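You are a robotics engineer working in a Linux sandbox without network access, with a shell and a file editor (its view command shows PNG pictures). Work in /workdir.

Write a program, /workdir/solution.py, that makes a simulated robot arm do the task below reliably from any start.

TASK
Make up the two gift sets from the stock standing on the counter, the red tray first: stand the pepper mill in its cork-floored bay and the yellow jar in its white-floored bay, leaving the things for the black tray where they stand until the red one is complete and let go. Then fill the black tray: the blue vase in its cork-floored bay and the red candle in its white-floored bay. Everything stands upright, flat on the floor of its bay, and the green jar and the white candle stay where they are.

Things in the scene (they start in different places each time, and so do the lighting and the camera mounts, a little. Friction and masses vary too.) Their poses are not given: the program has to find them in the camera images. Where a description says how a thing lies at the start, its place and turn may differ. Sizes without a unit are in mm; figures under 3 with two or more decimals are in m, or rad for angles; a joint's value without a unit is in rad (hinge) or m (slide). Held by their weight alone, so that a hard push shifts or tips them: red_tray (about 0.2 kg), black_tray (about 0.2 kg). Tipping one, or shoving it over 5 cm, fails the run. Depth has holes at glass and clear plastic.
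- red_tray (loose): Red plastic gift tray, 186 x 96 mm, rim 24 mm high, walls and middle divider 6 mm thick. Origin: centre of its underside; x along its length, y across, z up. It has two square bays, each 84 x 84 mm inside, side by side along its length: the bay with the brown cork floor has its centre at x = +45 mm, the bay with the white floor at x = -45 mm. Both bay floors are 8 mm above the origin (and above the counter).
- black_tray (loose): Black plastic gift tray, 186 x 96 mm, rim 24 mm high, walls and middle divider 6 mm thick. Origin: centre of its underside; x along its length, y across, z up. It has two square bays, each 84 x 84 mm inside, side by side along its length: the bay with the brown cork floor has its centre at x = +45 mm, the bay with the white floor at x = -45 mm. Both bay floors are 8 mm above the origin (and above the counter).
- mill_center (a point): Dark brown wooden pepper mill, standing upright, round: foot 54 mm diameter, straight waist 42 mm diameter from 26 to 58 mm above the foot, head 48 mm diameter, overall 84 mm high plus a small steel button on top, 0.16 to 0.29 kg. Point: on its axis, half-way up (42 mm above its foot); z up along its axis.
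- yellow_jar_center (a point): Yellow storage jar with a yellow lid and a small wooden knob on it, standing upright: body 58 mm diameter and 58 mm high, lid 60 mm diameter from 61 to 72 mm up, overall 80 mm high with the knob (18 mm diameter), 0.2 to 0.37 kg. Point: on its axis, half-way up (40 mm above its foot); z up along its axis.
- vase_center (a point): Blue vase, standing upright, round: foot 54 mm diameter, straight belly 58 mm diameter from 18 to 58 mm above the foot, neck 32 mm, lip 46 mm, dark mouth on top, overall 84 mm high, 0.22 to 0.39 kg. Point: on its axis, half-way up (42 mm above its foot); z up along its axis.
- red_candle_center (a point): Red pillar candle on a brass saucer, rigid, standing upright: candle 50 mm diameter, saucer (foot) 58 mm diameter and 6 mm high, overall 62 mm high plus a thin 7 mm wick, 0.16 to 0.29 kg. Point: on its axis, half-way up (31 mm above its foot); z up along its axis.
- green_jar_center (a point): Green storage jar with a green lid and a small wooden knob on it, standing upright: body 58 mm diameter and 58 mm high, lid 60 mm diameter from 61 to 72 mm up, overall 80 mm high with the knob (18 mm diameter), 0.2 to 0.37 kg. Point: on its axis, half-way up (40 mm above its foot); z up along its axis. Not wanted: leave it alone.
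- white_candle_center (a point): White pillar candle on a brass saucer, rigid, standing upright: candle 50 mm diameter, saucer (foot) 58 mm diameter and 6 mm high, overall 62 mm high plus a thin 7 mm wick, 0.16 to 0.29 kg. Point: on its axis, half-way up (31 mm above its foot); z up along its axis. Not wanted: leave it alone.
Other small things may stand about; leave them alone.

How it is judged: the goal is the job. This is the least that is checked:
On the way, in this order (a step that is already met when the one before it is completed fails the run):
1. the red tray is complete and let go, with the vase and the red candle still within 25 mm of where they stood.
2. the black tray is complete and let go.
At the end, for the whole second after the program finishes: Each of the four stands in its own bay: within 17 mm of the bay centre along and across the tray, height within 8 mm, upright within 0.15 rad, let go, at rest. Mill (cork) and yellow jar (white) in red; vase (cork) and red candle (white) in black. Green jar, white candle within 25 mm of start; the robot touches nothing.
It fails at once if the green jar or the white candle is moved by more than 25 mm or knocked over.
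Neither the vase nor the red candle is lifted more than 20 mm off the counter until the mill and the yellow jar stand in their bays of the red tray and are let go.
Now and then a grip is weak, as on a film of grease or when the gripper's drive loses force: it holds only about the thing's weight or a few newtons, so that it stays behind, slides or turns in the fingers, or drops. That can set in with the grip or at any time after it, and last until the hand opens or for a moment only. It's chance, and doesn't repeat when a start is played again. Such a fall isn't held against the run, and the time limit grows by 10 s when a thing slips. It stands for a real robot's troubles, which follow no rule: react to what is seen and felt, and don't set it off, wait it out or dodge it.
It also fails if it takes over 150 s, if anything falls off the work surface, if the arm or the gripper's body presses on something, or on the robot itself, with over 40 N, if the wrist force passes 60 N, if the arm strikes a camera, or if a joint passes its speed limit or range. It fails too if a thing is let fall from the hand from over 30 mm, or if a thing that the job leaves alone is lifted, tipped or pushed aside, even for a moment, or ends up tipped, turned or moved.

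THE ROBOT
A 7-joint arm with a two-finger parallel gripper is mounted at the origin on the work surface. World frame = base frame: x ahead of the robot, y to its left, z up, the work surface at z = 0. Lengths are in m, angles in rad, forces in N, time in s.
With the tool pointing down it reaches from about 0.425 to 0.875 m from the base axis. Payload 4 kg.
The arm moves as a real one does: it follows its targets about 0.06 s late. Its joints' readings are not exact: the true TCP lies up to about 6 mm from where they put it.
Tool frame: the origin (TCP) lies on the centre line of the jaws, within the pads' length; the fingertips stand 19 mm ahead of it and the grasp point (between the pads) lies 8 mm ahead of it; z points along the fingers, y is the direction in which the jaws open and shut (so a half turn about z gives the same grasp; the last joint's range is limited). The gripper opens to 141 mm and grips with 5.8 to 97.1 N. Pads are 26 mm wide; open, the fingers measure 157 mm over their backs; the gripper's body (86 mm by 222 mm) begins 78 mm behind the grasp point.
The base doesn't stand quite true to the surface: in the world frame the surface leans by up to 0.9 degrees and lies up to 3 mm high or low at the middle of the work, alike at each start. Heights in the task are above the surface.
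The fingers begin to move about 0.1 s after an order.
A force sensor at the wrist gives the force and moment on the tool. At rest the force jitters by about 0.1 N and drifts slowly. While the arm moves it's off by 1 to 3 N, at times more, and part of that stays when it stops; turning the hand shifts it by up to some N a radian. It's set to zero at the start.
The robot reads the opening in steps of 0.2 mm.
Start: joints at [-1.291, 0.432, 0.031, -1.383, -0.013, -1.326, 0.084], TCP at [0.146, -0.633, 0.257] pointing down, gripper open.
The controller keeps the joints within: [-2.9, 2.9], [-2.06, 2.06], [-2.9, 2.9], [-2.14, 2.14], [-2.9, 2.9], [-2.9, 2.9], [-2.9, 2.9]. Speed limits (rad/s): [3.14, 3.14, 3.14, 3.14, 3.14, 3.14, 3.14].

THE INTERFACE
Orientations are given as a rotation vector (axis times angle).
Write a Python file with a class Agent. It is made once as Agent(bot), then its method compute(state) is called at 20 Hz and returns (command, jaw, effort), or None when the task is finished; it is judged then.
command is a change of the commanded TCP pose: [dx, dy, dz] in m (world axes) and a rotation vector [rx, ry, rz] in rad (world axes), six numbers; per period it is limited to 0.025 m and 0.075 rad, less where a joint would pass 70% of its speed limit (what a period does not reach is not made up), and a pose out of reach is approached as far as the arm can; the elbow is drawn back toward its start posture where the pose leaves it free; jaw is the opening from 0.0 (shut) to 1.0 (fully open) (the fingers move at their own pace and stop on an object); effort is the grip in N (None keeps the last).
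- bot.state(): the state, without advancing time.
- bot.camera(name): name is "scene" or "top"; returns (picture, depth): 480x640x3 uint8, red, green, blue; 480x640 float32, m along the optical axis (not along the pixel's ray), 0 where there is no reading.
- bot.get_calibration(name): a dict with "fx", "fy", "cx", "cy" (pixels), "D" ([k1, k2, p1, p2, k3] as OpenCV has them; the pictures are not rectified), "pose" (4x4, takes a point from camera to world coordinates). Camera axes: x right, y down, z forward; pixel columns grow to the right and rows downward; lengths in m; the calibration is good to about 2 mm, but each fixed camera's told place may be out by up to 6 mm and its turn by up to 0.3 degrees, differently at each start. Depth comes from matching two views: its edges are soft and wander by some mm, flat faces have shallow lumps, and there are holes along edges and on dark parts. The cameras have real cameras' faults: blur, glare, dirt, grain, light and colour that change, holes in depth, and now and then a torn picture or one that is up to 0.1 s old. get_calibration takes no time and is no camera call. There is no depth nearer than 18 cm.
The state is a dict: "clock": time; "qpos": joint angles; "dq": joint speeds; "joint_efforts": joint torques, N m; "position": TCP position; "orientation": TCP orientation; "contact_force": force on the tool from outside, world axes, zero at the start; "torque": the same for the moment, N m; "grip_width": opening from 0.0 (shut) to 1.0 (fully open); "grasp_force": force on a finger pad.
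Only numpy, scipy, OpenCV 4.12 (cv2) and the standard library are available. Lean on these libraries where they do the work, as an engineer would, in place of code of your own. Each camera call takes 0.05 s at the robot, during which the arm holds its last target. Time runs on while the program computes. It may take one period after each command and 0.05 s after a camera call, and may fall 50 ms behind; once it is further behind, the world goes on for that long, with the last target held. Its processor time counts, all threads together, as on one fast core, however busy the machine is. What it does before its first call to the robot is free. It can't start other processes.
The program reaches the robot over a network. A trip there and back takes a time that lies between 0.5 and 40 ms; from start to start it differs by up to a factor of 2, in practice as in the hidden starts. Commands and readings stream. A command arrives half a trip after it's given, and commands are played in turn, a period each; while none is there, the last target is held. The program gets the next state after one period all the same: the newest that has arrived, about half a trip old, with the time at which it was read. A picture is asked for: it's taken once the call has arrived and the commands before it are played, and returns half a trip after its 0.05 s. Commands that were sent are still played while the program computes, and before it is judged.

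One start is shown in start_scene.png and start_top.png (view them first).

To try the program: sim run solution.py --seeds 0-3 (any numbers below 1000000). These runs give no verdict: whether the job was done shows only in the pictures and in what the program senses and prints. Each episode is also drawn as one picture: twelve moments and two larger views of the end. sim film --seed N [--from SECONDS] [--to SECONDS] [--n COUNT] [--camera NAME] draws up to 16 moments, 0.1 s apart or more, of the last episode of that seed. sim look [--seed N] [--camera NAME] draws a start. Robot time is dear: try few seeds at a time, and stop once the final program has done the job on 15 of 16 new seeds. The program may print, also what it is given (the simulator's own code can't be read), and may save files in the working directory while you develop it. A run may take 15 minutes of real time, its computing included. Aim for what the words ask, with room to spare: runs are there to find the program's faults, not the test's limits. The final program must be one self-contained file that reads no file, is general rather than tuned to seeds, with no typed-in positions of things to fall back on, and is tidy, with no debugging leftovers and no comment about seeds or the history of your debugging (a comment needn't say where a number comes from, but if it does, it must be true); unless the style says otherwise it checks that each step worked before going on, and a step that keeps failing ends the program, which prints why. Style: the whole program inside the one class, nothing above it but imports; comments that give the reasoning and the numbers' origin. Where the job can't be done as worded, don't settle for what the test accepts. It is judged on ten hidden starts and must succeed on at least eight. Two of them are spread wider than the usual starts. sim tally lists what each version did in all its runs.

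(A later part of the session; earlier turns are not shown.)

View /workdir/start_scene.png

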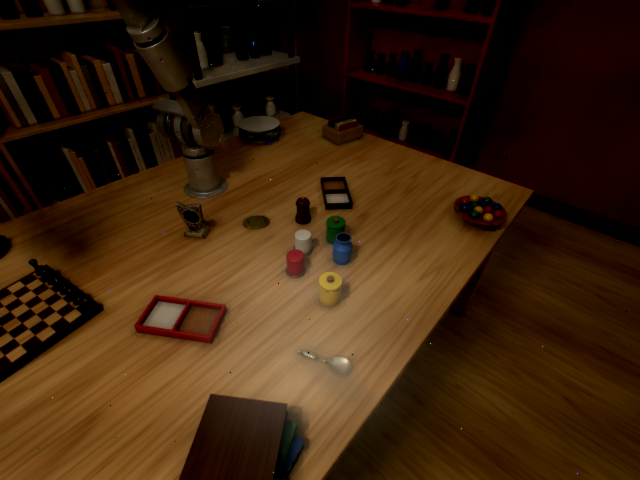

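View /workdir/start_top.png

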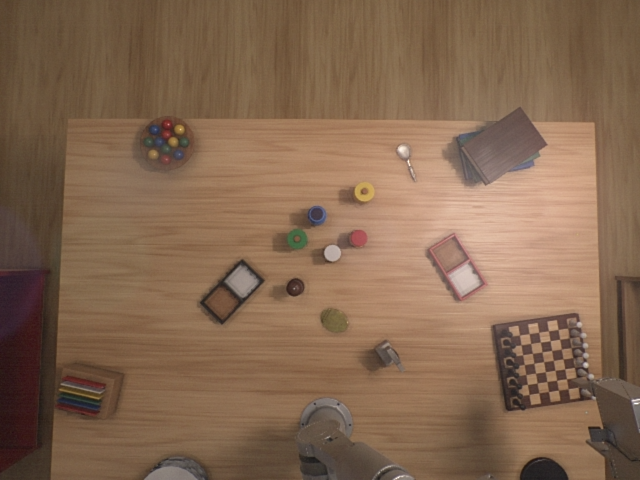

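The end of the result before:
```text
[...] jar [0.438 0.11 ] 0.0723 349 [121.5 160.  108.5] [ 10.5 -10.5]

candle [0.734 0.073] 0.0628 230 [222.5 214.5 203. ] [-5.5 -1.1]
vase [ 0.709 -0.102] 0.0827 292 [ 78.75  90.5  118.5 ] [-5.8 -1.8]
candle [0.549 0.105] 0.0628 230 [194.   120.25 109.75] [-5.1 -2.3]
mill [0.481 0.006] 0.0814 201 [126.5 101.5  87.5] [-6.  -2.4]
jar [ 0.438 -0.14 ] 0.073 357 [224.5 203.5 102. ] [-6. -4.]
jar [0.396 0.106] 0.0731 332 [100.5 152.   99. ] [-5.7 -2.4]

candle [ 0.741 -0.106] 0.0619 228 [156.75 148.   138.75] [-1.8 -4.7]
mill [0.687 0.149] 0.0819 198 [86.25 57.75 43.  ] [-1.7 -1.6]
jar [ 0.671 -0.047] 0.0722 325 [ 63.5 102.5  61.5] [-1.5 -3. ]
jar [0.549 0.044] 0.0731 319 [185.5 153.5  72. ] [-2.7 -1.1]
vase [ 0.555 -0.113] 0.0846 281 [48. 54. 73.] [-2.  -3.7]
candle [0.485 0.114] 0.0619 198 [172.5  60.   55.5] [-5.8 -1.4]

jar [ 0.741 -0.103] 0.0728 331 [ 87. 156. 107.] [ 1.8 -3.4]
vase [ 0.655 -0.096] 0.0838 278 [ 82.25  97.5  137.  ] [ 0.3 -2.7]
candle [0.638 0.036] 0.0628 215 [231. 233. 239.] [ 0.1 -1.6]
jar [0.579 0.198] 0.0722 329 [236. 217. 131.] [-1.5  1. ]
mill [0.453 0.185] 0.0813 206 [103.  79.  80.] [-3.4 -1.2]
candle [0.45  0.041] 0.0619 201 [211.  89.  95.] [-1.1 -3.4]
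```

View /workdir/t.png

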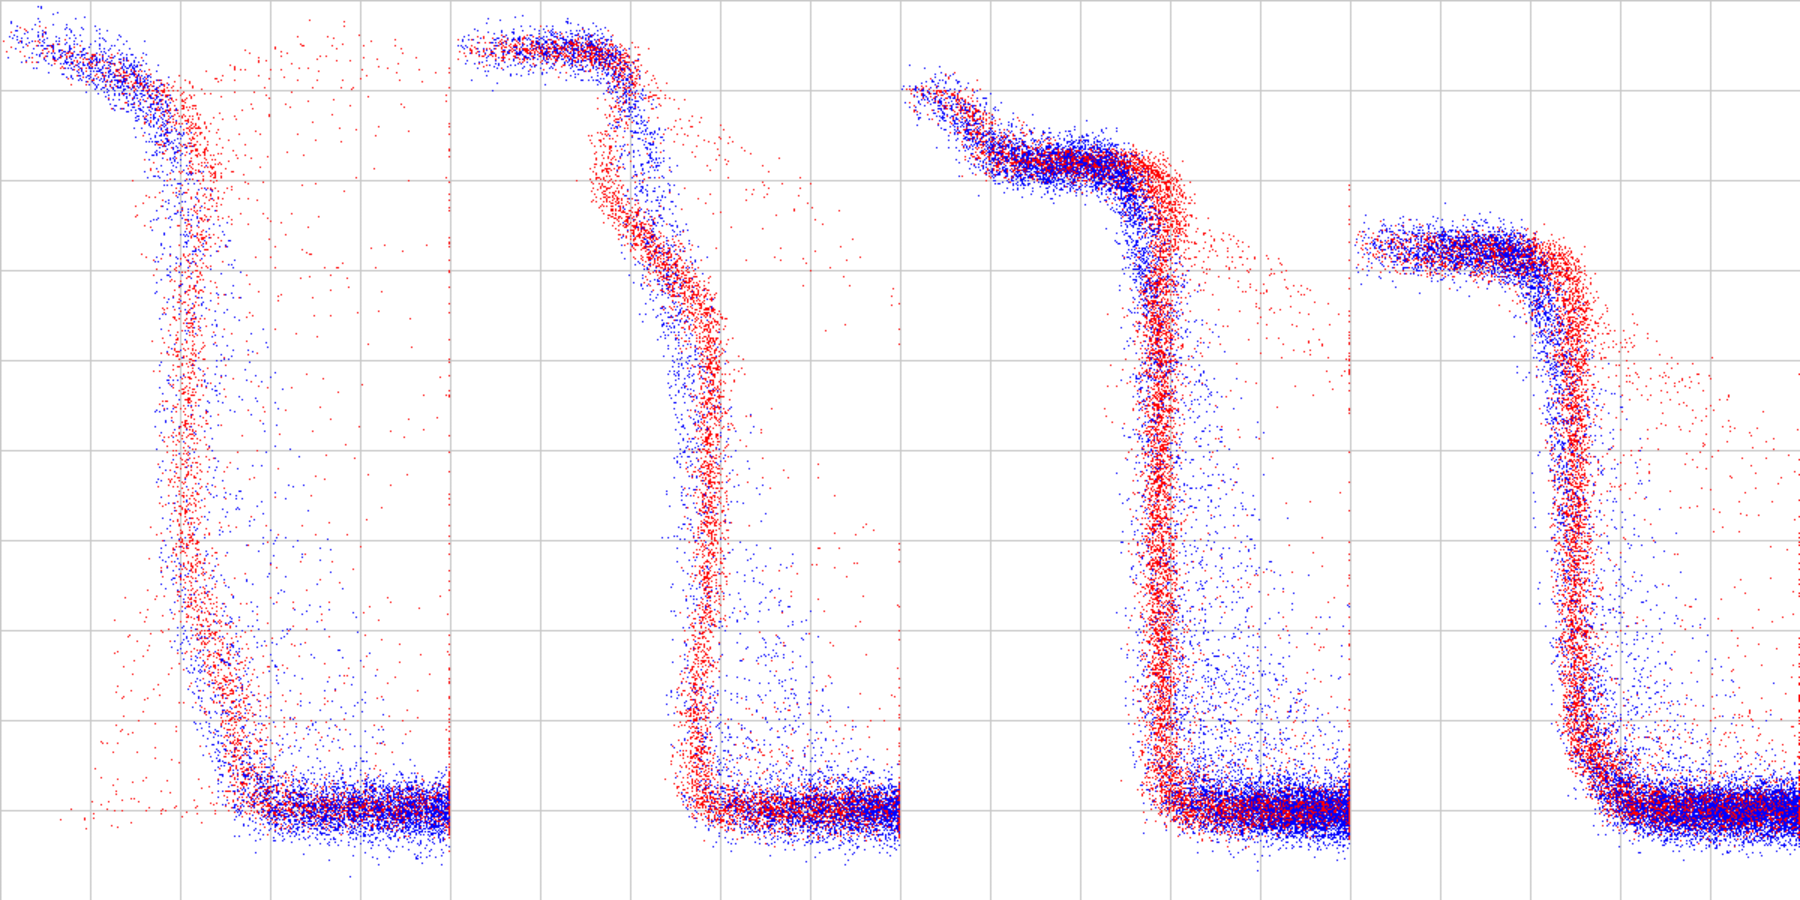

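```bash
cd /workdir; cat > solution.py <<'E'
from types import SimpleNamespace

import cv2
import numpy as np
from scipy import ndimage, sparse
from scipy.optimize import least_squares, linear_sum_assignment
from scipy.sparse.csgraph import dijkstra
from scipy.spatial import cKDTree
from scipy.spatial.transform import Rotation


class Agent:
    """Fills the two gift trays: survey, move the first thing that is not in its bay, repeat.

    The told camera poses and the joint readings can together be out by more than the 13 mm of
    play in a bay, so all is measured in one "counter frame": the scene camera's, levelled so that
    the counter is z = 0. The top camera is tied to it by the things both cameras see, and the arm
    by sighting the gripper's body before each grasp and each placing.

    A hand pose is (x, y, z, yaw, pitch) of the grasp point; the jaws always close horizontally.
    The steps are generators that yield one command per period. Units are m, rad, N and s.
    """

    class Failed(Exception):
        """A step did not work; the text says why."""

    # In the order of the task: thing, tray, and the bay's x in the tray (cork +, white -).
    JOBS = (("mill", "red", 0.045), ("yellow jar", "red", -0.045),
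            ("vase", "black", 0.045), ("red candle", "black", -0.045))

    # Outlines (radius, height) in mm: the task's sizes, with the curves between read off depth.
    OUTLINES = {
        "mill": ((27, 0), (27, 10), (21, 26), (21, 58), (24, 68), (22, 77), (14, 83), (3, 87)),
        "vase": ((27, 0), (29, 18), (29, 58), (16, 69), (16, 75), (23, 80), (23, 84)),
        "jar": ((29, 0), (29, 58), (30, 61), (30, 72), (9, 72), (9, 80)),
        "candle": ((29, 0), (29, 6), (25, 6), (25, 62)),
    }
    # Shape, diameter where gripped, and colour as the logarithm of red, green and blue over the
    # counter's, which cancels exposure and tint (rounded means from the top camera's pictures).
    STOCK = {
        "mill": ("mill", 0.042, (-0.7, -0.8, -0.7)),
        "yellow jar": ("jar", 0.058, (0.0, 0.2, -0.2)),
        "vase": ("vase", 0.058, (-1.0, -0.7, -0.1)),
        "red candle": ("candle", 0.050, (-0.1, -0.7, -0.4)),
        "green jar": ("jar", 0.058, (-0.8, -0.1, -0.2)),
        "white candle": ("candle", 0.050, (0.0, 0.3, 0.5)),
    }
    RIM, FLOOR = 0.024, 0.008

    PERIOD = 0.05
    LAG = 3  # periods until a command shows in the state: 0.06 s of arm, its own period, the trip
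    STROKE = 0.141
    GRASP_AHEAD = 0.008  # of the TCP
    # The body is a plain box: half width, half length and its back face's distance from the grasp
    # point, fitted to depth. A bracket on its -x side makes up the rest of the stated 86 mm.
    BODY = (0.0267, 0.1103, 0.2033)
    # Over ten times the heaviest thing's weight (3.8 N), so low friction does not matter.
    EFFORT = 50.0
    # Above the foot: the pads are on the straight part of all four, and the fingertips (11 mm
    # lower) stay 14 mm above the rim when the foot is on a bay's floor.
    GRIP_HEIGHT = 0.041
    # Height of the grasp point in travel: the tips clear a mill in its bay (95 mm) by 30 mm.
    HOVER = 0.136
    # Heights of a carried foot. Low keeps a fall short and still clears a rim if the thing slides
    # by 25 mm; high gives as much room over the other things.
    CARRY_LOW, CARRY_HIGH = 0.050, 0.120
    UPRIGHT = 0.12  # the task allows 0.15, and a thing leaning less than this rights itself
    TRIES = 4

    def __init__(self, bot):
        self.bot = bot
        self.fields = {shape: self.distance_field(line) for shape, line in self.OUTLINES.items()}
        self.rays, self.frames = {}, {}
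        pixels = np.dstack(np.meshgrid(np.arange(640.0), np.arange(480.0))).reshape(-1, 1, 2)
        for name in ("top", "scene"):
            cal = bot.get_calibration(name)
            matrix = np.array([[cal["fx"], 0, cal["cx"]], [0, cal["fy"], cal["cy"]], [0, 0, 1]])
            flat = cv2.undistortPoints(pixels, matrix, np.asarray(cal["D"], float)).reshape(-1, 2)
            self.rays[name] = np.c_[flat, np.ones(len(flat))]
            self.frames[name] = np.array(cal["pose"], float)
        self.level, self.shift = Rotation.identity(), np.zeros(3)  # joint readings to counter frame
        self.sighted = False
        self.things, self.trays = {}, {}
        self.clutter = self.obstacles = self.state = None
        self.opening = self.STROKE
        self.held = None
        self.steps = self.run()

    def compute(self, state):
        self.state = state
        return next(self.steps, None)

    # ---------------------------------------------------------------- the job

    def run(self):
        tries = {name: 0 for name, _, _ in self.JOBS}
        try:
            yield from self.insist(self.first_survey)
            while True:
                # Starting from the top of the list each time keeps the trays in order, and puts
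                # right a thing that was disturbed after it had been placed.
                job = next((job for job in self.JOBS if not self.in_bay(*job)), None)
                if job is None:
                    print("Both trays are complete.")
                    return
                name, tray, along = job
                if tries[name] == self.TRIES:
                    raise self.Failed(f"the {name} is not in its bay after {self.TRIES} tries")
                tries[name] += 1
                try:
                    yield from self.transfer(self.things[name], self.bay(tray, along))
                except self.Failed as why:
                    print(f"{self.state['clock']:.1f} s, {name}: {why}")
                yield from self.let_go()
                yield from self.park()
                yield from self.insist(self.survey)
        except self.Failed as why:
            print(f"Stopped: {why}")

    def insist(self, survey):
        """Repeat a survey that fails: a picture may be spoilt or a fallen thing still rolling."""
        for left in reversed(range(self.TRIES)):
            try:
                survey()
                break
            except self.Failed:
                if not left:
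                    raise
                yield from self.wait(0.5)
        yield from self.wait(0.1)  # the state is stale after so much computing

    def bay(self, tray, along):
        x, y, angle = self.trays[tray]
        return np.array([x + along * np.cos(angle), y + along * np.sin(angle), self.FLOOR])

    def in_bay(self, name, tray, along):
        """The walls keep a foot on the floor within 15 mm of the centre; one on a rim is higher."""
        thing = self.things[name]
        off = Rotation.from_euler("z", -self.trays[tray][2]).apply(thing.foot - self.bay(tray, along))
        return np.all(np.abs(off) < (0.016, 0.016, 0.006)) and self.lean(thing.axis) < self.UPRIGHT

    def transfer(self, thing, bay):
        """Move a thing to its bay. It ends, however it ends, with the hand ready to let go."""
        others = self.obstacles[self.apart(self.obstacles, thing)]
        start = thing.foot.copy()
        yield from self.grasp(thing, others)
        yield from self.lift(thing, start)
        target, pose = self.plan_placing(thing, bay, others)
        yield from self.carry(thing, target, pose, others)
        yield from self.set_down(thing, target)

    def grasp(self, thing, others):
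        pose, self.opening = self.plan_grasp(thing, others)
        hover = np.r_[pose[:2], self.HOVER, pose[3:]]
        yield from self.travel(hover)
        yield from self.wait(0.15)
        self.sight_hand(self.look("scene", 3))
        if not self.sighted:
            raise self.Failed("the gripper cannot be made out in the scene camera")
        yield from self.wait(0.05)
        yield from self.follow([hover], 0.1)
        if np.linalg.norm(self.pose()[:3] - hover[:3]) > 0.006:
            raise self.Failed("the arm does not reach the grasp")
        # Anything over 8 N is well beyond the 1 to 3 N that moving puts on the sensor.
        if (yield from self.follow([pose], 0.12, self.pressing(8.0))):
            raise self.Failed("the fingers met something on the way down")
        self.opening = 0.0
        yield from self.still_jaws()
        if abs(self.width() - thing.diameter) > 0.009:
            raise self.Failed(f"the jaws closed to {1000 * self.width():.0f} mm, not on it")
        tool = self.attitude(self.pose()).inv()
        foot = tool.apply(thing.foot - self.pose()[:3]) * (1, 0, 1)  # the jaws have centred it
        self.held = SimpleNamespace(foot=foot, axis=tool.apply(thing.axis), width=self.width())

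    def lift(self, thing, start):
        """Raise the thing and see that it came along; if it slid, stand it back for a new grip."""
        before = self.held.foot.copy()
        fallen = self.lean(thing.axis) > self.UPRIGHT
        rise = self.CARRY_HIGH if fallen else max(self.CARRY_LOW - start[2], 0.03)
        yield from self.follow([self.pose() + (0, 0, rise, 0, 0)], 0.1, self.dropped)
        yield from self.sight_held(thing)
        if not fallen and np.linalg.norm(self.held.foot - before) > 0.012:
            yield from self.set_down(thing, start)
            raise self.Failed("it slid in the fingers while being lifted")

    def carry(self, thing, target, pose, others):
        """Bring the thing over the target, round the other things if there is a way."""
        for _ in range(self.TRIES):
            now = self.pose()
            end = self.pose_for(np.r_[target[:2], self.CARRY_LOW], pose[3])
            track, room = self.plan_route(now[:2], end[:2], others)
            # The widest thing has a radius of 30 mm; a pitched hand sticks out further.
            height = end[2]
            if room < 0.042 or max(abs(now[4]), abs(end[4])) > 0.2:
                height += self.CARRY_HIGH - self.CARRY_LOW
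            height = max(height, now[2])
            route = np.linspace(now, end, len(track))
            route[:, :2], route[:, 2] = track, height
            bump = self.pressing(8.0)
            for leg, speed in (([route[0]], 0.15), (route, 0.25), ([end], 0.15)):
                if (yield from self.follow(leg, speed, lambda: self.slipped() or bump())):
                    break
            else:
                return
            yield from self.sight_held(thing)
        raise self.Failed("it keeps slipping or catching on the way")

    def set_down(self, thing, target):
        """Lower the thing until its foot is on the floor at target, by sight and then by touch."""
        for _ in range(self.TRIES):
            yield from self.sight_held(thing)
            pose = self.pose_for(target, self.pose()[3])
            above = pose + (0, 0, self.RIM, 0, 0)  # a foot this high is still clear of a rim
            yield from self.follow([np.r_[above[:2], max(above[2], self.pose()[2]), above[3:]]], 0.1)
            # The load going off the hand (1.6 to 3.8 N) and a light press make up the 5 N.
            touch = self.pressing(5.0)
            for height, speed in ((self.RIM, 0.08), (0.006, 0.03), (-0.006, 0.012)):
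                goal = pose + (0, 0, height, 0, 0)
                if (yield from self.follow([goal], speed, lambda: touch() or self.dropped())):
                    break
            yield from self.wait(0.15)
            if self.dropped():
                raise self.Failed("it slid out of the fingers while being lowered")
            # A foot that met a rim is 16 mm too high, so half of that tells the two apart.
            if self.pose()[2] - pose[2] < 0.008:
                thing.foot, thing.axis = target.copy(), np.array([0.0, 0.0, 1.0])
                return
            yield from self.follow([self.pose() + (0, 0, 0.02, 0, 0)], 0.08)
        yield from self.follow([pose], 0.012, self.pressing(5.0))
        raise self.Failed("it keeps meeting something before it reaches the floor")

    def let_go(self):
        """Open by as little as frees the thing, since neighbours are close, and go straight up."""
        if self.opening == 0.0:
            self.opening = max(self.width() + 0.022, 0.072)
            yield from self.still_jaws()
        self.held = None
        pose = self.pose()
        pose[2] = max(pose[2], self.HOVER)
        yield from self.follow([pose], 0.2)

    def park(self):
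        """Swing aside, where the arm hides the work from neither camera."""
        azimuth = np.copysign(1.1, self.pose()[1])
        yield from self.travel(np.array([0.6 * np.cos(azimuth), 0.6 * np.sin(azimuth), 0.22, azimuth, 0]))

    # ---------------------------------------------------------------- motion and touch

    @staticmethod
    def attitude(pose):
        return Rotation.from_euler("ZYX", [pose[3], pose[4], np.pi])

    @staticmethod
    def lean(axis):
        return np.arccos(np.clip(axis[2], -1, 1))

    def tool(self):
        """The grasp point and the tool's rotation in the counter frame."""
        turn = self.level * Rotation.from_rotvec(self.state["orientation"])
        point = self.level.apply(self.state["position"]) + self.shift
        return point + turn.apply((0, 0, self.GRASP_AHEAD)), turn

    def pose(self):
        """The yaw is unwrapped about the arm's azimuth, so that it follows the last joint."""
        point, turn = self.tool()
        yaw, pitch, _ = turn.as_euler("ZYX")
        azimuth = np.arctan2(point[1], point[0])
        return np.r_[point, azimuth + (yaw - azimuth + np.pi) % (2 * np.pi) - np.pi, pitch]

    def pose_for(self, foot, yaw):
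        """The hand pose at this yaw that has the held thing upright with its foot at `foot`."""
        pitch = -np.arctan2(self.held.axis[0], -self.held.axis[2])
        pose = np.r_[foot, yaw, pitch if abs(pitch) > self.UPRIGHT else 0.0]
        pose[:3] -= self.attitude(pose).apply(self.held.foot)
        return pose

    def width(self):
        return self.state["grip_width"] * self.STROKE

    def dropped(self):
        return self.width() < 0.025  # less than the vase's neck, the thinnest part worth holding

    def slipped(self):
        """Sliding brings another diameter between the pads (the jar's lid is 2 mm wider)."""
        return abs(self.width() - self.held.width) > 0.0015

    def pressing(self, limit):
        """A test for a force of `limit` more than now, which leaves out the sensor's drift."""
        rest = np.array(self.state["contact_force"])
        return lambda: np.linalg.norm(self.state["contact_force"] - rest) > limit

    def command(self, move=np.zeros(3), turn=np.zeros(3)):
        back = self.level.inv()
        return np.r_[back.apply(move), back.apply(turn)], self.opening / self.STROKE, self.EFFORT

    def wait(self, seconds):
        for _ in range(round(seconds / self.PERIOD)):
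            yield self.command()

    def still_jaws(self):
        """Wait until the fingers, which start 0.1 s late, have stopped."""
        yield from self.wait(0.25)
        widths = []
        while len(widths) < 4 or (np.ptp(widths[-4:]) > 0.0005 and len(widths) < 40):
            widths.append(self.width())
            yield self.command()

    def follow(self, poses, speed, stop=None):
        """Go from here through the poses at a peak speed; returns whether `stop` cut it short.

        Joint friction leaves the hand some mm off its target, so a share of the error against
        the path as it was LAG periods ago is added to each command.
        """
        path = np.vstack([self.pose(), poses])
        step = np.diff(path, axis=0)
        # Turning is held to 1.2 rad/s, under the 1.5 rad/s that the commands allow.
        cost = np.maximum(np.linalg.norm(step[:, :3], axis=1) / speed, np.hypot(*step[:, 3:].T) / 1.2)
        knots = np.r_[0, np.cumsum(cost + 1e-9)]
        ramp = int(np.clip(speed / 0.04, 2, 12))  # periods, for an acceleration near 1 m/s^2
        pace = np.convolve(np.ones(int(knots[-1] / self.PERIOD) + 1), np.hanning(ramp + 2))
        share = np.r_[np.zeros(self.LAG), np.cumsum(pace) / pace.sum(), np.ones(self.LAG + 1)]
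        path = np.column_stack([np.interp(share * knots[-1], knots, column) for column in path.T])
        turns = [self.attitude(pose) for pose in path]
        tcp = [pose[:3] - turn.apply((0, 0, self.GRASP_AHEAD)) for pose, turn in zip(path, turns)]
        for i in range(self.LAG + 1, len(path)):
            if stop and stop():
                return True
            point, turn = self.tool()
            drift = np.clip(path[i - self.LAG, :3] - point, -0.02, 0.02)
            twist = (turns[i - self.LAG] * turn.inv()).as_rotvec()
            yield self.command(tcp[i] - tcp[i - 1] + 0.15 * drift,
                               (turns[i] * turns[i - 1].inv()).as_rotvec() + 0.15 * twist)
        return False

    def travel(self, pose):
        """Move the empty hand on an arc about the base, which keeps it within reach."""
        now = self.pose()
        route = np.linspace(now, pose, 30)[1:]
        radius = np.linspace(np.hypot(*now[:2]), np.hypot(*pose[:2]), 30)[1:]
        azimuth = np.linspace(np.arctan2(now[1], now[0]), np.arctan2(pose[1], pose[0]), 30)[1:]
        route[:, 0], route[:, 1] = radius * np.cos(azimuth), radius * np.sin(azimuth)
        yield from self.follow(route, 0.45)

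    # ---------------------------------------------------------------- planning

    def reachable(self, pose):
        """Whether the elbow-up posture for a pose is well within the joints' ranges.

        Shoulder height, upper arm, forearm and hand were fitted to the joint and TCP readings;
        the links' small sideways offsets are left to the margins.
        """
        shoulder, upper, fore, hand = 0.243, 0.513, 0.444, 0.351
        turn = self.attitude(pose)
        wrist = pose[:3] - turn.apply((0, 0, hand)) - (0, 0, shoulder)
        span = np.linalg.norm(wrist)
        if not (0.40 < span < 0.94 if pose[4] == 0 else 0.48 < span < 0.92):
            return False
        slope = np.arccos(wrist[2] / span) + np.arccos((span**2 + fore**2 - upper**2) / (2 * span * fore))
        forearm = Rotation.from_euler("ZY", [np.arctan2(wrist[1], wrist[0]), slope])
        roll, bend, spin = (forearm.inv() * turn * Rotation.from_euler("z", np.pi)).as_euler("ZYZ")
        # A straight wrist is singular, and one bent too far brings the body to the forearm.
        return abs(roll) < 1.7 and 0.3 < bend < 2.0 and abs(spin) < 2.5

    def hand_points(self, opening):
        """Points on the hand's outside about the grasp point. Depth shows the fingers thickening
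        from the stated 8 mm to 16 mm at the root, where carriages reach 40 mm further out."""
        def grid(*axes):
            return np.stack(np.meshgrid(*axes), -1).reshape(-1, 3)

        finger = grid((-0.013, 0, 0.013), [0.0], np.linspace(0.011, -0.075, 9))
        finger[:, 1] = opening / 2 + 0.008 + 0.093 * (0.011 - finger[:, 2])
        finger = np.vstack([finger, grid((-0.022, 0.022), opening / 2 + np.r_[0.02, 0.04], [-0.078])])
        body = grid((-0.028, 0, 0.028), np.linspace(-0.111, 0.111, 13), np.linspace(-0.09, -0.2, 5))
        bracket = grid([-0.058], (-0.015, 0.015), (-0.085, -0.105))
        return np.vstack([finger, finger * (1, -1, 1), body, bracket])

    def best_pose(self, options, obstacles):
        """Of (pose, opening, merit) options, the reachable one with most room, and that room.

        Room beyond 15 mm is no better, which leaves the choice to the merit, to a small turn of
        the wrist, and to jaws that lie across the scene camera's view and so do not hide the thing.
        """
        # What the top camera sees is taken as solid down to the counter.
        solid = cKDTree(np.vstack([obstacles * (1, 1, part) for part in np.linspace(1, 0.3, 6)]))
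        yaw_now = self.pose()[3] - np.arctan2(*self.pose()[1::-1])
        hands = {opening: self.hand_points(opening) for opening in {option[1] for option in options}}
        best = (-np.inf, None, None, 0.0)
        for pose, opening, merit in options:
            points = self.attitude(pose).apply(hands[opening]) + pose[:3]
            if points[:, 2].min() < 0.005 or not self.reachable(pose):
                continue
            room = min(solid.query(points, distance_upper_bound=0.015)[0].min(), 0.015)
            view = np.arctan2(*(pose[:2] - self.frames["scene"][:2, 3])[::-1])
            turn = abs(pose[3] - np.arctan2(pose[1], pose[0]) - yaw_now)
            score = room + merit + 0.003 * min(abs(np.cos(pose[3] - view)), 0.85) - 0.0007 * turn
            if score > best[0]:
                best = (score, pose, opening, room)
        return best[1:]

    @staticmethod
    def yaws(point):
        """Yaws that keep the last joint 0.7 rad from its stops."""
        return np.arctan2(point[1], point[0]) + np.linspace(-2.2, 2.2, 45)

    def plan_grasp(self, thing, others):
        """An upright thing is gripped from above at any yaw. A fallen one is gripped across its
        axis with the hand pitched towards its top, so that standing it up needs less pitch."""
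        centre = thing.foot + self.GRIP_HEIGHT * thing.axis
        lean = self.lean(thing.axis)
        if lean < self.UPRIGHT:
            poses = [(np.r_[centre, yaw, 0.0], 0.0) for yaw in self.yaws(centre)]
        else:
            poses = []
            azimuth = np.arctan2(centre[1], centre[0])
            for side in (1, -1):
                heading = np.arctan2(side * thing.axis[1], side * thing.axis[0])
                yaw = azimuth + (heading - azimuth + np.pi) % (2 * np.pi) - np.pi
                for pitch in np.arange(0, min(lean, 1.2), 0.08):
                    # More than 1.25 rad left over would put the hand on the counter.
                    if lean - pitch < 1.25 and abs(yaw - azimuth) < 2.6:
                        poses += [(np.r_[centre + (0, 0, up), yaw, side * pitch],
                                   -0.005 * abs(pitch - lean / 2) - 0.5 * up) for up in (0, 0.005)]
        # The sighted hand is good to about 3 mm; a narrower gap is taken only where room is short.
        widest = thing.diameter + 0.006
        options = [(pose, widest + 2 * gap, merit + 0.8 * gap)
                   for pose, merit in poses for gap in (0.011, 0.007, 0.004)]
        pose, opening, room = self.best_pose(options, others)
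        if pose is None or room < 0.003:
            raise self.Failed("there is no room or reach for a grasp")
        return pose, opening

    def plan_placing(self, thing, bay, others):
        """Where to stand the held thing and the hand's pose there: the bay, or, if a pitched hand
        has no room in it, a free spot on the counter from which it can be picked up upright."""
        opening = thing.diameter + 0.03
        for spot in [bay, *self.free_spots(others)]:
            options = [(self.pose_for(spot, yaw), opening, 0.0) for yaw in self.yaws(spot)]
            pose, _, room = self.best_pose(options, others)
            if room > 0.006:
                return spot, pose
        raise self.Failed("there is no room to stand it up")

    def free_spots(self, others):
        """Up to eight well-reached spots with 80 mm of bare counter all round, nearest first."""
        radius, azimuth = np.meshgrid(np.arange(0.5, 0.8, 0.05), np.arange(-0.8, 0.85, 0.1))
        spots = np.c_[(radius * np.cos(azimuth)).ravel(), (radius * np.sin(azimuth)).ravel()]
        spots = spots[cKDTree(others[:, :2]).query(spots)[0] > 0.08]
        order = np.argsort(np.linalg.norm(spots - self.pose()[:2], axis=1))
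        return [np.r_[spot, 0.0] for spot in spots[order[:8]]]

    def plan_route(self, start, end, others):
        """The cheapest track on a 10 mm grid, and its least distance from anything tall.

        A thing may drop at any time, so the track also shuns rims, on which it would topple.
        """
        cells = np.stack(np.meshgrid(np.arange(0, 0.95, 0.01), np.arange(-0.8, 0.8, 0.01)), -1)
        index = np.arange(cells[..., 0].size).reshape(cells.shape[:2])
        cells = cells.reshape(-1, 2)
        tall = cKDTree(others[others[:, 2] > 0.035, :2])
        room = tall.query(cells, distance_upper_bound=0.08)[0]
        bare = cKDTree(others[:, :2]).query(cells, distance_upper_bound=0.04)[0] > 0.04
        price = (1 + 2 * ~bare + 100 * np.clip(0.075 - room, 0, None) + 40 * (room < 0.048)
                 + 400 * np.clip(np.abs(np.hypot(*cells.T) - 0.63) - 0.18, 0, None))
        pairs = ((index[:, :-1], index[:, 1:]), (index[:-1], index[1:]),
                 (index[:-1, :-1], index[1:, 1:]), (index[:-1, 1:], index[1:, :-1]))
        a, b = (np.concatenate([pair[k].ravel() for pair in pairs]) for k in (0, 1))
        weight = np.linalg.norm(cells[a] - cells[b], axis=1) * (price[a] + price[b])
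        graph = sparse.csr_matrix((weight, (a, b)), shape=(len(cells),) * 2)
        first, last = (np.linalg.norm(cells - point, axis=1).argmin() for point in (start, end))
        towards = dijkstra(graph, directed=False, indices=last, return_predecessors=True)[1]
        chain = [first]
        while chain[-1] != last:
            chain.append(towards[chain[-1]])
        # Mirroring the track about its ends keeps them in place while the corners are rounded.
        track = np.pad(np.vstack([start, cells[chain[1:-1]], end]), ((8, 8), (0, 0)),
                       "reflect", reflect_type="odd")
        track = ndimage.gaussian_filter1d(track, 2.0, axis=0)[8:-8]
        return track, tall.query(track)[0].min()

    # ---------------------------------------------------------------- models

    @staticmethod
    def distance_field(outline):
        """Signed distance to an outline over (height + 60 mm, radius), in cells of 1 mm."""
        polygon = np.float32([*outline, *[(-radius, z) for radius, z in reversed(outline)]])
        return np.array([[-cv2.pointPolygonTest(polygon, (radius, z), True) / 1000
                          for radius in range(100)] for z in range(-60, 150)])

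    def thing_distance(self, points, shape, foot, axis):
        along = (points - foot) @ axis
        radius = np.linalg.norm(points - foot - np.outer(along, axis), axis=1)
        return ndimage.map_coordinates(self.fields[shape], [1000 * along + 60, 1000 * radius],
                                       order=1, mode="nearest")

    def tray_distance(self, points, tray):
        """Signed distance to a tray: 6 mm walls on the outlines of two 90 mm squares, and floor."""
        local = np.abs(Rotation.from_euler("z", -tray[2]).apply(points - (*tray[:2], 0))[:, :2])
        square = self.box_distance(np.abs(local - (0.045, 0)) - 0.045)
        walls = self.box_distance(np.c_[np.abs(square) - 0.003, points[:, 2] - self.RIM])
        return np.minimum(walls, self.box_distance(np.c_[square, points[:, 2] - self.FLOOR]))

    @staticmethod
    def box_distance(beyond):
        """Signed distance to a box, from how far each point lies beyond each of its faces."""
        return np.linalg.norm(np.maximum(beyond, 0), axis=1) + np.minimum(beyond.max(axis=1), 0)

    def apart(self, points, thing):
        """Which points are no part of a thing, nor of the blur that runs down from its edges."""
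        columns = [points * (1, 1, 0) + (0, 0, thing.foot[2] + up) for up in (0.005, 0.04 * thing.axis[2])]
        distance = [self.thing_distance(p, thing.shape, thing.foot, thing.axis) for p in (points, *columns)]
        return np.min(distance, axis=0) > 0.010

    @staticmethod
    def fit(residuals, guess, scales=(0.006, 0.002)):
        """Robust least squares, narrowing to the depth noise of about 2 mm."""
        for scale in scales:
            result = least_squares(residuals, guess, loss="cauchy", f_scale=scale, x_scale="jac",
                                   xtol=1e-4, ftol=1e-4, gtol=None, max_nfev=25)
            guess = result.x
        return result

    @staticmethod
    def thin(points, count):
        return points[::len(points) // count + 1]

    def fit_thing(self, points, shape, foot, axis):
        """Refine a pose; returns the misfit, foot and axis. Weak priors hold what is not seen."""
        points = self.thin(points, 600)
        across = np.linalg.svd(axis[None])[2][1:]

        def pose(x):
            turned = axis + x[3:] @ across
            turned /= np.linalg.norm(turned)
            return foot + x[:3] + 0.04 * (axis - turned), turned

        result = self.fit(lambda x: np.r_[self.thing_distance(points, shape, *pose(x)),
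                                          0.05 * x[:3], 0.01 * x[3:]], np.zeros(5))
        return (result.cost / len(points), *pose(result.x))

    # ---------------------------------------------------------------- vision

    def look(self, name, count):
        """Points from the median of several depth pictures, which drops holes and torn frames."""
        pictures, depths = zip(*(self.bot.camera(name) for _ in range(count)))
        stack = np.sort(depths, axis=0)
        middle = np.minimum(((stack == 0).sum(axis=0) + count) // 2, count - 1)
        depth = np.take_along_axis(stack, middle[None], axis=0)[0]
        # Soft edges string false points between a thing and what lies behind it.
        smooth = cv2.morphologyEx(depth, cv2.MORPH_GRADIENT, np.ones((3, 3))) < 0.025
        view = SimpleNamespace(name=name, depth=depth, pictures=pictures, smooth=smooth.ravel())
        self.project(view)
        return view

    def project(self, view):
        """Put a view's points in the counter frame, keeping those over the arm's part of it."""
        frame = self.frames[view.name]
        points = (self.rays[view.name] * view.depth.reshape(-1, 1)) @ frame[:3, :3].T + frame[:3, 3]
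        radius = np.hypot(points[:, 0], points[:, 1])
        view.pixels = np.flatnonzero((view.depth.ravel() > 0) & (radius > 0.2) & (radius < 1.05)
                                     & (points[:, 0] > 0.05) & (points[:, 2] > -0.03))
        view.points, view.sure = points[view.pixels], view.smooth[view.pixels]

    @staticmethod
    def colour(view, chosen):
        """The log colour of some of a view's points, over that of the counter."""
        counter = view.pixels[np.abs(view.points[:, 2]) < 0.004][::50]
        own, ground = (np.median([picture.reshape(-1, 3)[pixels] for picture in view.pictures], axis=(0, 1))
                       for pixels in (view.pixels[chosen], counter))
        return np.log((own + 5) / (ground + 5))

    @staticmethod
    def clusters(points, chosen):
        """Indices of the chosen points, in groups that hang together on a 6 mm plan grid."""
        chosen = np.flatnonzero(chosen)
        cells = tuple(((points[chosen, :2] + 1.1) / 0.006).astype(int).T)
        grid = np.zeros((370, 370), bool)
        grid[cells] = True
        labels, count = ndimage.label(grid, np.ones((3, 3)))
        return [chosen[labels[cells] == label] for label in range(1, count + 1)]

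    def move_frame(self, view, turn, shift):
        change = np.eye(4)
        change[:3, :3], change[:3, 3] = turn.as_matrix(), shift
        self.frames[view.name] = change @ self.frames[view.name]
        self.project(view)

    def level_view(self, view):
        """Turn and raise a camera's frame so that the counter is z = 0; returns the change."""
        near = view.sure & (view.points[:, 2] < 0.03) & (np.abs(np.hypot(*view.points[:, :2].T) - 0.6) < 0.25)
        points = self.thin(view.points[near], 3000)
        if len(points) < 500:
            raise self.Failed(f"the {view.name} camera does not show the counter")
        a, b, c = self.fit(lambda x: points[:, :2] @ x[:2] + x[2] - points[:, 2], np.zeros(3)).x
        turn, shift = Rotation.from_rotvec((-b, a, 0)), np.array([0, 0, -c])
        self.move_frame(view, turn, shift)
        return turn, shift

    def first_survey(self):
        """Find and name everything from above, then tie the top camera to the scene camera."""
        top, scene = self.look("top", 5), self.look("scene", 5)
        self.level_view(top)
        turn, shift = self.level_view(scene)
        self.level, self.shift = turn * self.level, turn.apply(self.shift) + shift
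        self.find_stock(top)
        self.find_trays(top)

        def distance(points):
            return np.min([self.thing_distance(points, t.shape, t.foot, t.axis) for t in self.things.values()]
                          + [self.tray_distance(points, tray) for tray in self.trays.values()], axis=0)

        def moved(points, x):
            return Rotation.from_euler("z", x[2]).apply(points) + (x[0], x[1], 0)

        points = scene.points[scene.sure & (scene.points[:, 2] > 0.014) & (scene.points[:, 2] < 0.1)]
        points = self.thin(points[distance(points) < 0.025], 1200)
        if len(points) < 200:
            raise self.Failed("the scene camera does not show the stock")
        result = self.fit(lambda x: distance(moved(points, x)), np.zeros(3), (0.012, 0.004, 0.002))
        if np.median(np.abs(result.fun)) > 0.003:
            raise self.Failed("the two cameras do not agree")
        back = Rotation.from_euler("z", -result.x[2])
        shift = -back.apply((*result.x[:2], 0))
        self.move_frame(top, back, shift)
        for thing in self.things.values():
            thing.foot = back.apply(thing.foot) + shift
        self.update(top, scene)

    def find_stock(self, top):
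        """Name the six standing things by shape and colour, with the best assignment overall."""
        found, costs = [], []
        up = np.array([0.0, 0.0, 1.0])
        for group in self.clusters(top.points, (top.points[:, 2] > 0.045) & (top.points[:, 2] < 0.12)):
            points = top.points[group]
            size = np.ptp(points[:, :2], axis=0)
            if len(points) < 50 or size.min() < 0.03 or size.max() > 0.085:
                continue
            foot = np.r_[points[points[:, 2] > np.median(points[:, 2]) - 0.005, :2].mean(axis=0), 0]
            colour = self.colour(top, group)
            misfit = {shape: np.abs(self.thing_distance(points, shape, foot, up)).mean() for shape in self.fields}
            found.append((foot, colour))
            # 2 mm of misfit and 0.3 in log colour are each about the spread of a true match.
            costs.append([(misfit[shape] / 0.002) ** 2 + np.sum((colour - usual) ** 2) / 0.3**2
                          for shape, _, usual in self.STOCK.values()])
        if len(found) < len(self.STOCK):
            raise self.Failed(f"only {len(found)} of the six things can be seen")
        for row, column in zip(*linear_sum_assignment(costs)):
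            name = list(self.STOCK)[column]
            self.things[name] = SimpleNamespace(name=name, shape=self.STOCK[name][0], foot=found[row][0],
                                                diameter=self.STOCK[name][1], axis=up, colour=found[row][1])

    def match_trays(self, top):
        """Score a tray's height pattern at every place and turn on a 4 mm plan of the top view."""
        origin, shape = np.array([0.0, -1.052]), (264, 528)
        cells = np.ravel_multi_index(((top.points[:, :2] - origin) / 0.004).astype(int).T, shape)
        # Tall things count as floor, so that a filled tray matches too.
        heights = np.where(top.points[:, 2] > 0.03, self.FLOOR, top.points[:, 2])
        plan = np.bincount(cells, heights, np.prod(shape)) / np.bincount(cells, None, np.prod(shape)).clip(1)
        plan = np.float32(1000 * plan.reshape(shape))
        plan = cv2.GaussianBlur(plan, (0, 0), 1.0) - cv2.GaussianBlur(plan, (0, 0), 6.0)
        grid = np.mgrid[-28:29, -28:29, 0:1].reshape(3, -1).T * 0.004
        angles, scores = np.linspace(0, np.pi, 36, endpoint=False), []
        for angle in angles:
            pattern = sum(depth * (self.tray_distance(grid + (0, 0, z), (0, 0, angle)) < 0)
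                          for z, depth in ((0.004, 8), (0.016, 16))).reshape(57, 57).astype(np.float32)
            pattern = cv2.GaussianBlur(pattern, (0, 0), 1.0) - cv2.GaussianBlur(pattern, (0, 0), 6.0)
            scores.append(cv2.filter2D(plan, -1, pattern / np.sum(pattern**2)))
        places = np.indices(shape).reshape(2, -1).T * 0.004 + origin + 0.002
        return np.c_[places, angles[np.argmax(scores, axis=0).ravel()]], np.max(scores, axis=0).ravel()

    def fit_tray(self, points, tray):
        """Refine a tray's pose on the points at rim height; returns None if it is not there."""
        points = points[(points[:, 2] > 0.013) & (points[:, 2] < 0.028)]
        points = self.thin(points[self.tray_distance(points, tray) < 0.015], 800)
        if len(points) < 80:
            return None
        result = self.fit(lambda x: self.tray_distance(points, x), tray)
        return result.x if np.mean(np.abs(result.fun) < 0.004) > 0.6 else None

    def find_trays(self, top):
        poses, scores = self.match_trays(top)
        found = []
        while len(found) < 2:
            guess = poses[scores.argmax()]
            if scores.max() < 0.3:
                raise self.Failed(f"only {len(found)} of the two trays can be seen")
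            scores[np.linalg.norm(poses[:, :2] - guess[:2], axis=1) < 0.1] = 0
            tray = self.fit_tray(top.points, guess)
            if tray is None:
                continue
            reach = 0.045 * np.array([np.cos(tray[2]), np.sin(tray[2])])
            ahead, behind = (self.colour(top, np.linalg.norm(top.points[:, :2] - centre, axis=1) < 0.028)
                             for centre in (tray[:2] + reach, tray[:2] - reach))
            if ahead[2] > behind[2]:  # white has far more blue than cork
                tray[2] += np.pi
            rim = self.colour(top, (top.points[:, 2] > 0.015) & (self.tray_distance(top.points, tray) < 0.001))
            found.append((2 * rim[0] - rim[1], tray))  # red is both brighter and redder than black
        found.sort(key=lambda entry: entry[0])
        self.trays = {"black": found[0][1], "red": found[1][1]}

    def survey(self):
        self.update(self.look("top", 5), self.look("scene", 5))

    def update(self, top, scene):
        """Measure the things and trays again with both cameras, and map the obstacles."""
        raised = [view.points[(view.points[:, 2] > 0.013) & (view.points[:, 2] < 0.15) & keep]
                  for view, keep in ((top, True), (top, top.sure), (scene, scene.sure))]
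        overhead, points = raised[0], np.vstack(raised[1:])
        lost = [thing for thing in self.things.values() if not self.confirm(thing, points, top)]
        for thing in self.things.values():
            if not any(thing is other for other in lost):
                points = points[self.apart(points, thing)]
        for thing in lost:
            self.search(thing, points, top)
            points = points[self.apart(points, thing)]
        for name, last in self.trays.items():
            tray = self.fit_tray(points, last)
            if tray is None or np.linalg.norm(tray[:2] - last[:2]) > 0.008:
                poses, scores = self.match_trays(top)
                guess = poses[np.argmax(scores * (np.linalg.norm(poses[:, :2] - last[:2], axis=1) < 0.06))]
                guess[2] += np.pi * np.round((last[2] - guess[2]) / np.pi)
                tray = self.fit_tray(points, guess)
            if tray is None:
                raise self.Failed(f"the {name} tray cannot be found again")
            self.trays[name] = tray
        if self.clutter is None:
            self.clutter = cKDTree(points[points[:, 2] > 0.03] if np.any(points[:, 2] > 0.03) else np.zeros((1, 3)))
        # Glass gives no depth, so a wide hole counts as something 100 mm tall.
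        holes = cv2.morphologyEx(np.uint8(top.depth == 0), cv2.MORPH_OPEN, np.ones((7, 7))).ravel() > 0
        frame = self.frames["top"]
        rays = self.rays["top"][holes] @ frame[:3, :3].T
        self.obstacles = np.vstack([overhead, frame[:3, 3] + rays * (0.1 - frame[2, 3]) / rays[:, 2:]])

    def off_trays(self, points):
        return points[np.min([self.tray_distance(points, tray) for tray in self.trays.values()], axis=0) > 0.005]

    def confirm(self, thing, points, top):
        """Refit a thing where it is believed to be; returns whether the top view bears that out."""
        near = self.off_trays(points[self.thing_distance(points, thing.shape, thing.foot, thing.axis) < 0.018])
        if len(near) < 60:
            return False
        _, foot, axis = self.fit_thing(near, thing.shape, thing.foot, thing.axis)
        centre = foot + 0.04 * axis
        over = top.points[np.linalg.norm(top.points[:, :2] - centre[:2], axis=1) < 0.02]
        if len(over) < 20 or np.mean(np.abs(self.thing_distance(over, thing.shape, foot, axis)) < 0.004) < 0.8:
            return False
        if self.lean(axis) < self.UPRIGHT:
            axis = np.array([0.0, 0.0, 1.0])
            foot = centre - 0.04 * axis
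        elif self.lean(axis) > self.lean(thing.axis) + 0.3:
            return False  # so large a turn needs the search, which tries both ends as the foot
        thing.foot, thing.axis = foot, axis
        return True

    def search(self, thing, points, top):
        """Find a dropped thing: a new heap of its colour, fitted standing and lying every way."""
        def new(some):
            chosen = (some[:, 2] > 0.032) & (some[:, 2] < 0.12)
            if self.clutter is not None:
                chosen[chosen] = self.clutter.query(some[chosen], distance_upper_bound=0.01)[0] > 0.01
            chosen[chosen] = cKDTree(points).query(some[chosen], distance_upper_bound=0.002)[0] < 0.002
            return chosen

        groups = [group for group in self.clusters(top.points, new(top.points)) if len(group) > 50]
        if not groups:
            raise self.Failed(f"the {thing.name} cannot be found")
        heap = top.points[min(groups, key=lambda group: np.linalg.norm(self.colour(top, group) - thing.colour))]
        centre = np.r_[heap[:, :2].mean(axis=0), 0.0]
        near = self.off_trays(points[np.linalg.norm(points[:, :2] - centre[:2], axis=1) < 0.06])
        peak = np.percentile(heap[:, 2], 85)
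        tall = self.OUTLINES[thing.shape][-1][1] / 1000
        starts = [(np.array([0.0, 0.0, sign]), peak - tall / 2) for sign in (1, -1)]
        starts += [(np.array([np.cos(a), np.sin(a), 0.0]), peak - 0.027) for a in np.arange(8) * np.pi / 4]
        fits = [self.fit_thing(near, thing.shape, centre + (0, 0, z) - tall / 2 * axis, axis) for axis, z in starts]
        _, thing.foot, thing.axis = min(fits, key=lambda fit: fit[0])
        if not self.confirm(thing, points, top):
            raise self.Failed(f"how the {thing.name} lies cannot be made out")

    def sight_hand(self, view):
        """Correct the joint readings by where the scene camera sees the gripper's body."""
        point, turn = self.tool()
        local = turn.inv().apply(view.points[view.sure & (view.points[:, 2] > 0.1)] - point)
        x, y, back = np.abs(local[:, 0]), np.abs(local[:, 1]), -local[:, 2]
        # Within 20 mm of the box, without the fingers' carriages and the wrist.
        local = self.thin(local[(x < 0.047) & (y < 0.131) & (back > 0.11)
                                & (back < np.where(y > 0.045, 0.224, 0.185))], 900)
        if len(local) < 150:
            return

        def residuals(offset):
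            moved = local - offset
            return np.r_[self.box_distance(np.c_[np.abs(moved[:, :2]), -moved[:, 2]] - self.BODY), 0.3 * offset]

        result = self.fit(residuals, np.zeros(3))
        if np.median(np.abs(result.fun)) < 0.002:
            self.shift = self.shift + turn.apply(result.x)
            self.sighted = True

    def sight_held(self, thing):
        """Measure how the thing sits in the fingers, in which it can slide and turn about y."""
        yield from self.wait(0.15)  # a picture may be 0.1 s old
        view = self.look("scene", 3)
        yield from self.wait(0.05)
        if self.dropped():
            raise self.Failed("it fell from the fingers")
        self.sight_hand(view)
        point, turn = self.tool()
        held = self.held
        held.width = self.width()
        points = view.points[view.sure & (view.points[:, 2] > 0.013)]
        points = self.off_trays(points[np.linalg.norm(points - point, axis=1) < 0.1])
        for other in self.things.values():
            if other is not thing:
                points = points[self.apart(points, other)]
        local = turn.inv().apply(points - point)
        x, y = np.abs(local[:, 0]), np.abs(local[:, 1])
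        fingers = (x < 0.018) & (y > held.width / 2 - 0.005) & (local[:, 2] < 0.016)
        local = self.thin(local[~fingers & (y < 0.04) & (local[:, 2] > -0.06)], 500)
        if len(local) >= 40:
            def pose(x):
                swing = Rotation.from_rotvec((0, x[3], 0))
                return swing.apply(held.foot) + x[:3], swing.apply(held.axis)

            def residuals(x):
                return np.r_[self.thing_distance(local, thing.shape, *pose(x)), x * (0.2, 0.2, 0.2, 0.01)]

            slid = turn.inv().apply((0, 0, -0.02))
            result = min((self.fit(residuals, np.r_[start, 0.0]) for start in (np.zeros(3), slid)),
                         key=lambda result: result.cost)
            if np.median(np.abs(result.fun)) < 0.002:
                held.foot, held.axis = pose(result.x)
        yield from self.wait(0.05)
E
cat > off.py <<'E'
import pickle,glob,time,numpy as np,sys
from solution import Agent
np.set_printoptions(precision=3,suppress=True,linewidth=170)
class Bot:
    def __init__(s,d): s.d=d;s.i=0
    def get_calibration(s,n): return s.d[n+'_cal']
    def camera(s,n): s.i+=1; return s.d[n][s.i%len(s.d[n])]
cols={}
for f in sorted(glob.glob('data/cap_*')):
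    d=pickle.load(open(f,'rb'));a=Agent(Bot(d));a.state=d['st']
    t=time.process_time();a.first_survey();t1=time.process_time();a.survey();print(f,t1-t,time.process_time()-t1)
    for n,th in a.things.items():
        cols.setdefault(n,[]).append(th.colour)
        t=time.process_time()
        o=a.obstacles[a.apart(a.obstacles,th)]
        p,op=a.plan_grasp(th,o)
        j=[j for j in a.JOBS if j[0]==n]
        r=a.plan_route(th.foot[:2],a.bay(*j[0][1:])[:2],o) if j else ([],0)
        print('  ',n,th.foot,th.axis,p[3:],round(op,3),len(r[0]),round(r[1],3),round(time.process_time()-t,2))
    print('  ',a.trays)
for n in cols: print(n,np.mean(cols[n],0),np.std(cols[n],0))
E
python3 off.py
```

```text
data/cap_1799213774461.pkl 2.056581971 0.6814419699999998
   green jar [ 0.454 -0.057 -0.   ] [0. 0. 1.] [-0.226  0.   ] 0.086 0 0 0.06
   white candle [0.46  0.05  0.001] [0. 0. 1.] [-0.292  0.   ] 0.078 0 0 0.06
   mill [ 0.492  0.149 -0.001] [0. 0. 1.] [-0.407  0.   ] 0.07 73 0.073 0.1
   red candle [ 0.586  0.111 -0.   ] [0. 0. 1.] [-0.413  0.   ] 0.078 31 0.072 0.1
   vase [ 0.592 -0.087  0.   ] [0. 0. 1.] [-0.246  0.   ] 0.086 60 0.075 0.09
   yellow jar [ 0.619  0.015 -0.   ] [0. 0. 1.] [-0.375  0.   ] 0.086 60 0.067 0.09
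   {'black': array([0.454, 0.373, 4.145]), 'red': array([ 0.499, -0.377,  0.513])}
data/cap_1799213774816.pkl 2.2094022019999997 0.5993518720000006
   red candle [ 0.45  -0.065  0.   ] [0. 0. 1.] [-0.143  0.   ] 0.078 48 0.079 0.09
   green jar [ 0.499  0.049 -0.001] [0. 0. 1.] [-0.302  0.   ] 0.086 0 0 0.06
   white candle [ 0.56  -0.108 -0.   ] [0. 0. 1.] [-0.191  0.   ] 0.078 0 0 0.06
   vase [ 0.588 -0.017  0.   ] [0. 0. 1.] [-0.329  0.   ] 0.086 21 0.057 0.09
   mill [ 0.68  -0.002 -0.001] [0. 0. 1.] [-0.403  0.   ] 0.07 27 0.051 0.09
   yellow jar [ 0.686  0.108 -0.001] [0. 0. 1.] [-0.543  0.   ] 0.086 17 0.086 0.09
   {'black': array([ 0.628, -0.196,  3.487]), 'red': array([0.492, 0.213, 3.727])}
data/cap_1799213775149.pkl 2.479799605 0.5906038169999999
   green jar [ 0.447  0.1   -0.   ] [0. 0. 1.] [-0.281  0.   ] 0.086 0 0 0.06
   yellow jar [ 0.521  0.045 -0.001] [0. 0. 1.] [-0.314  0.   ] 0.086 28 0.063 0.08
   white candle [ 0.569 -0.054 -0.001] [0. 0. 1.] [-0.295  0.   ] 0.078 0 0 0.06
   red candle [ 0.606  0.118 -0.   ] [0. 0. 1.] [-0.508  0.   ] 0.078 27 0.08 0.08
   vase [ 0.686 -0.028  0.   ] [0. 0. 1.] [-0.44  0.  ] 0.086 38 0.076 0.08
   mill [ 0.692 -0.126 -0.001] [0. 0. 1.] [-0.381  0.   ] 0.07 23 0.07 0.08
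   {'black': array([0.504, 0.357, 5.717]), 'red': array([ 0.517, -0.202,  2.829])}
data/cap_1799213775385.pkl 2.2894901049999987 0.6483345610000004
   green jar [0.39  0.104 0.   ] [0. 0. 1.] [-0.239  0.   ] 0.086 0 0 0.06
   yellow jar [ 0.432 -0.144  0.   ] [0. 0. 1.] [-0.321  0.   ] 0.086 48 0.068 0.09
   mill [ 0.476  0.004 -0.002] [0. 0. 1.] [-0.292  0.   ] 0.07 21 0.052 0.09
   red candle [0.545 0.104 0.   ] [0. 0. 1.] [-0.412  0.   ] 0.078 50 0.079 0.09
   vase [ 0.703 -0.104 -0.   ] [0. 0. 1.] [-0.447  0.   ] 0.086 20 0.154 0.09
   white candle [0.729 0.072 0.001] [0. 0. 1.] [-0.602  0.   ] 0.078 0 0 0.06
   {'black': array([ 0.617, -0.339,  1.438]), 'red': array([0.514, 0.208, 3.248])}
data/cap_1799213782550.pkl 1.9089515460000008 0.6248261759999991
   red candle [ 0.479  0.113 -0.   ] [0. 0. 1.] [-0.369  0.   ] 0.078 49 0.068 0.09
   yellow jar [ 0.547  0.042 -0.   ] [0. 0. 1.] [-0.323  0.   ] 0.086 28 0.072 0.09
   vase [ 0.552 -0.116  0.   ] [0. 0. 1.] [-0.208  0.   ] 0.086 34 0.106 0.09
   green jar [ 0.669 -0.05  -0.   ] [0. 0. 1.] [-0.375  0.   ] 0.086 0 0 0.06
   mill [ 0.686  0.147 -0.001] [0. 0. 1.] [-0.188  0.   ] 0.07 20 0.11 0.08
   white candle [ 0.739 -0.111 -0.   ] [0. 0. 1.] [-0.449  0.   ] 0.078 0 0 0.06
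   {'black': array([ 0.466, -0.398,  4.238]), 'red': array([0.536, 0.291, 3.655])}
data/cap_1799213782971.pkl 1.9194306549999993 0.5983059719999986
   red candle [ 0.45   0.037 -0.001] [0. 0. 1.] [-0.219  0.   ] 0.078 51 0.061 0.08
   mill [ 0.45   0.184 -0.001] [0. 0. 1.] [-0.412  0.   ] 0.07 68 0.066 0.09
   yellow jar [ 0.578  0.199 -0.   ] [0. 0. 1.] [-0.468  0.   ] 0.086 58 0.066 0.09
   white candle [ 0.638  0.034 -0.   ] [0. 0. 1.] [-0.446  0.   ] 0.078 0 0 0.06
   vase [ 0.656 -0.099  0.   ] [0. 0. 1.] [-0.349  0.   ] 0.086 56 0.06 0.09
   green jar [ 0.743 -0.107  0.   ] [0. 0. 1.] [-0.443  0.   ] 0.086 0 0 0.06
   {'black': array([0.544, 0.411, 3.426]), 'red': array([ 0.479, -0.418,  4.941])}
green jar [-0.757 -0.136 -0.289] [0.166 0.06  0.087]
white candle [0.061 0.256 0.495] [0.071 0.062 0.069]
mill [-0.669 -0.797 -0.711] [0.112 0.172 0.189]
red candle [-0.039 -0.668 -0.44 ] [0.096 0.198 0.167]
vase [-0.967 -0.719 -0.128] [0.107 0.096 0.05 ]
yellow jar [ 0.077  0.157 -0.189] [0.034 0.049 0.076]
```

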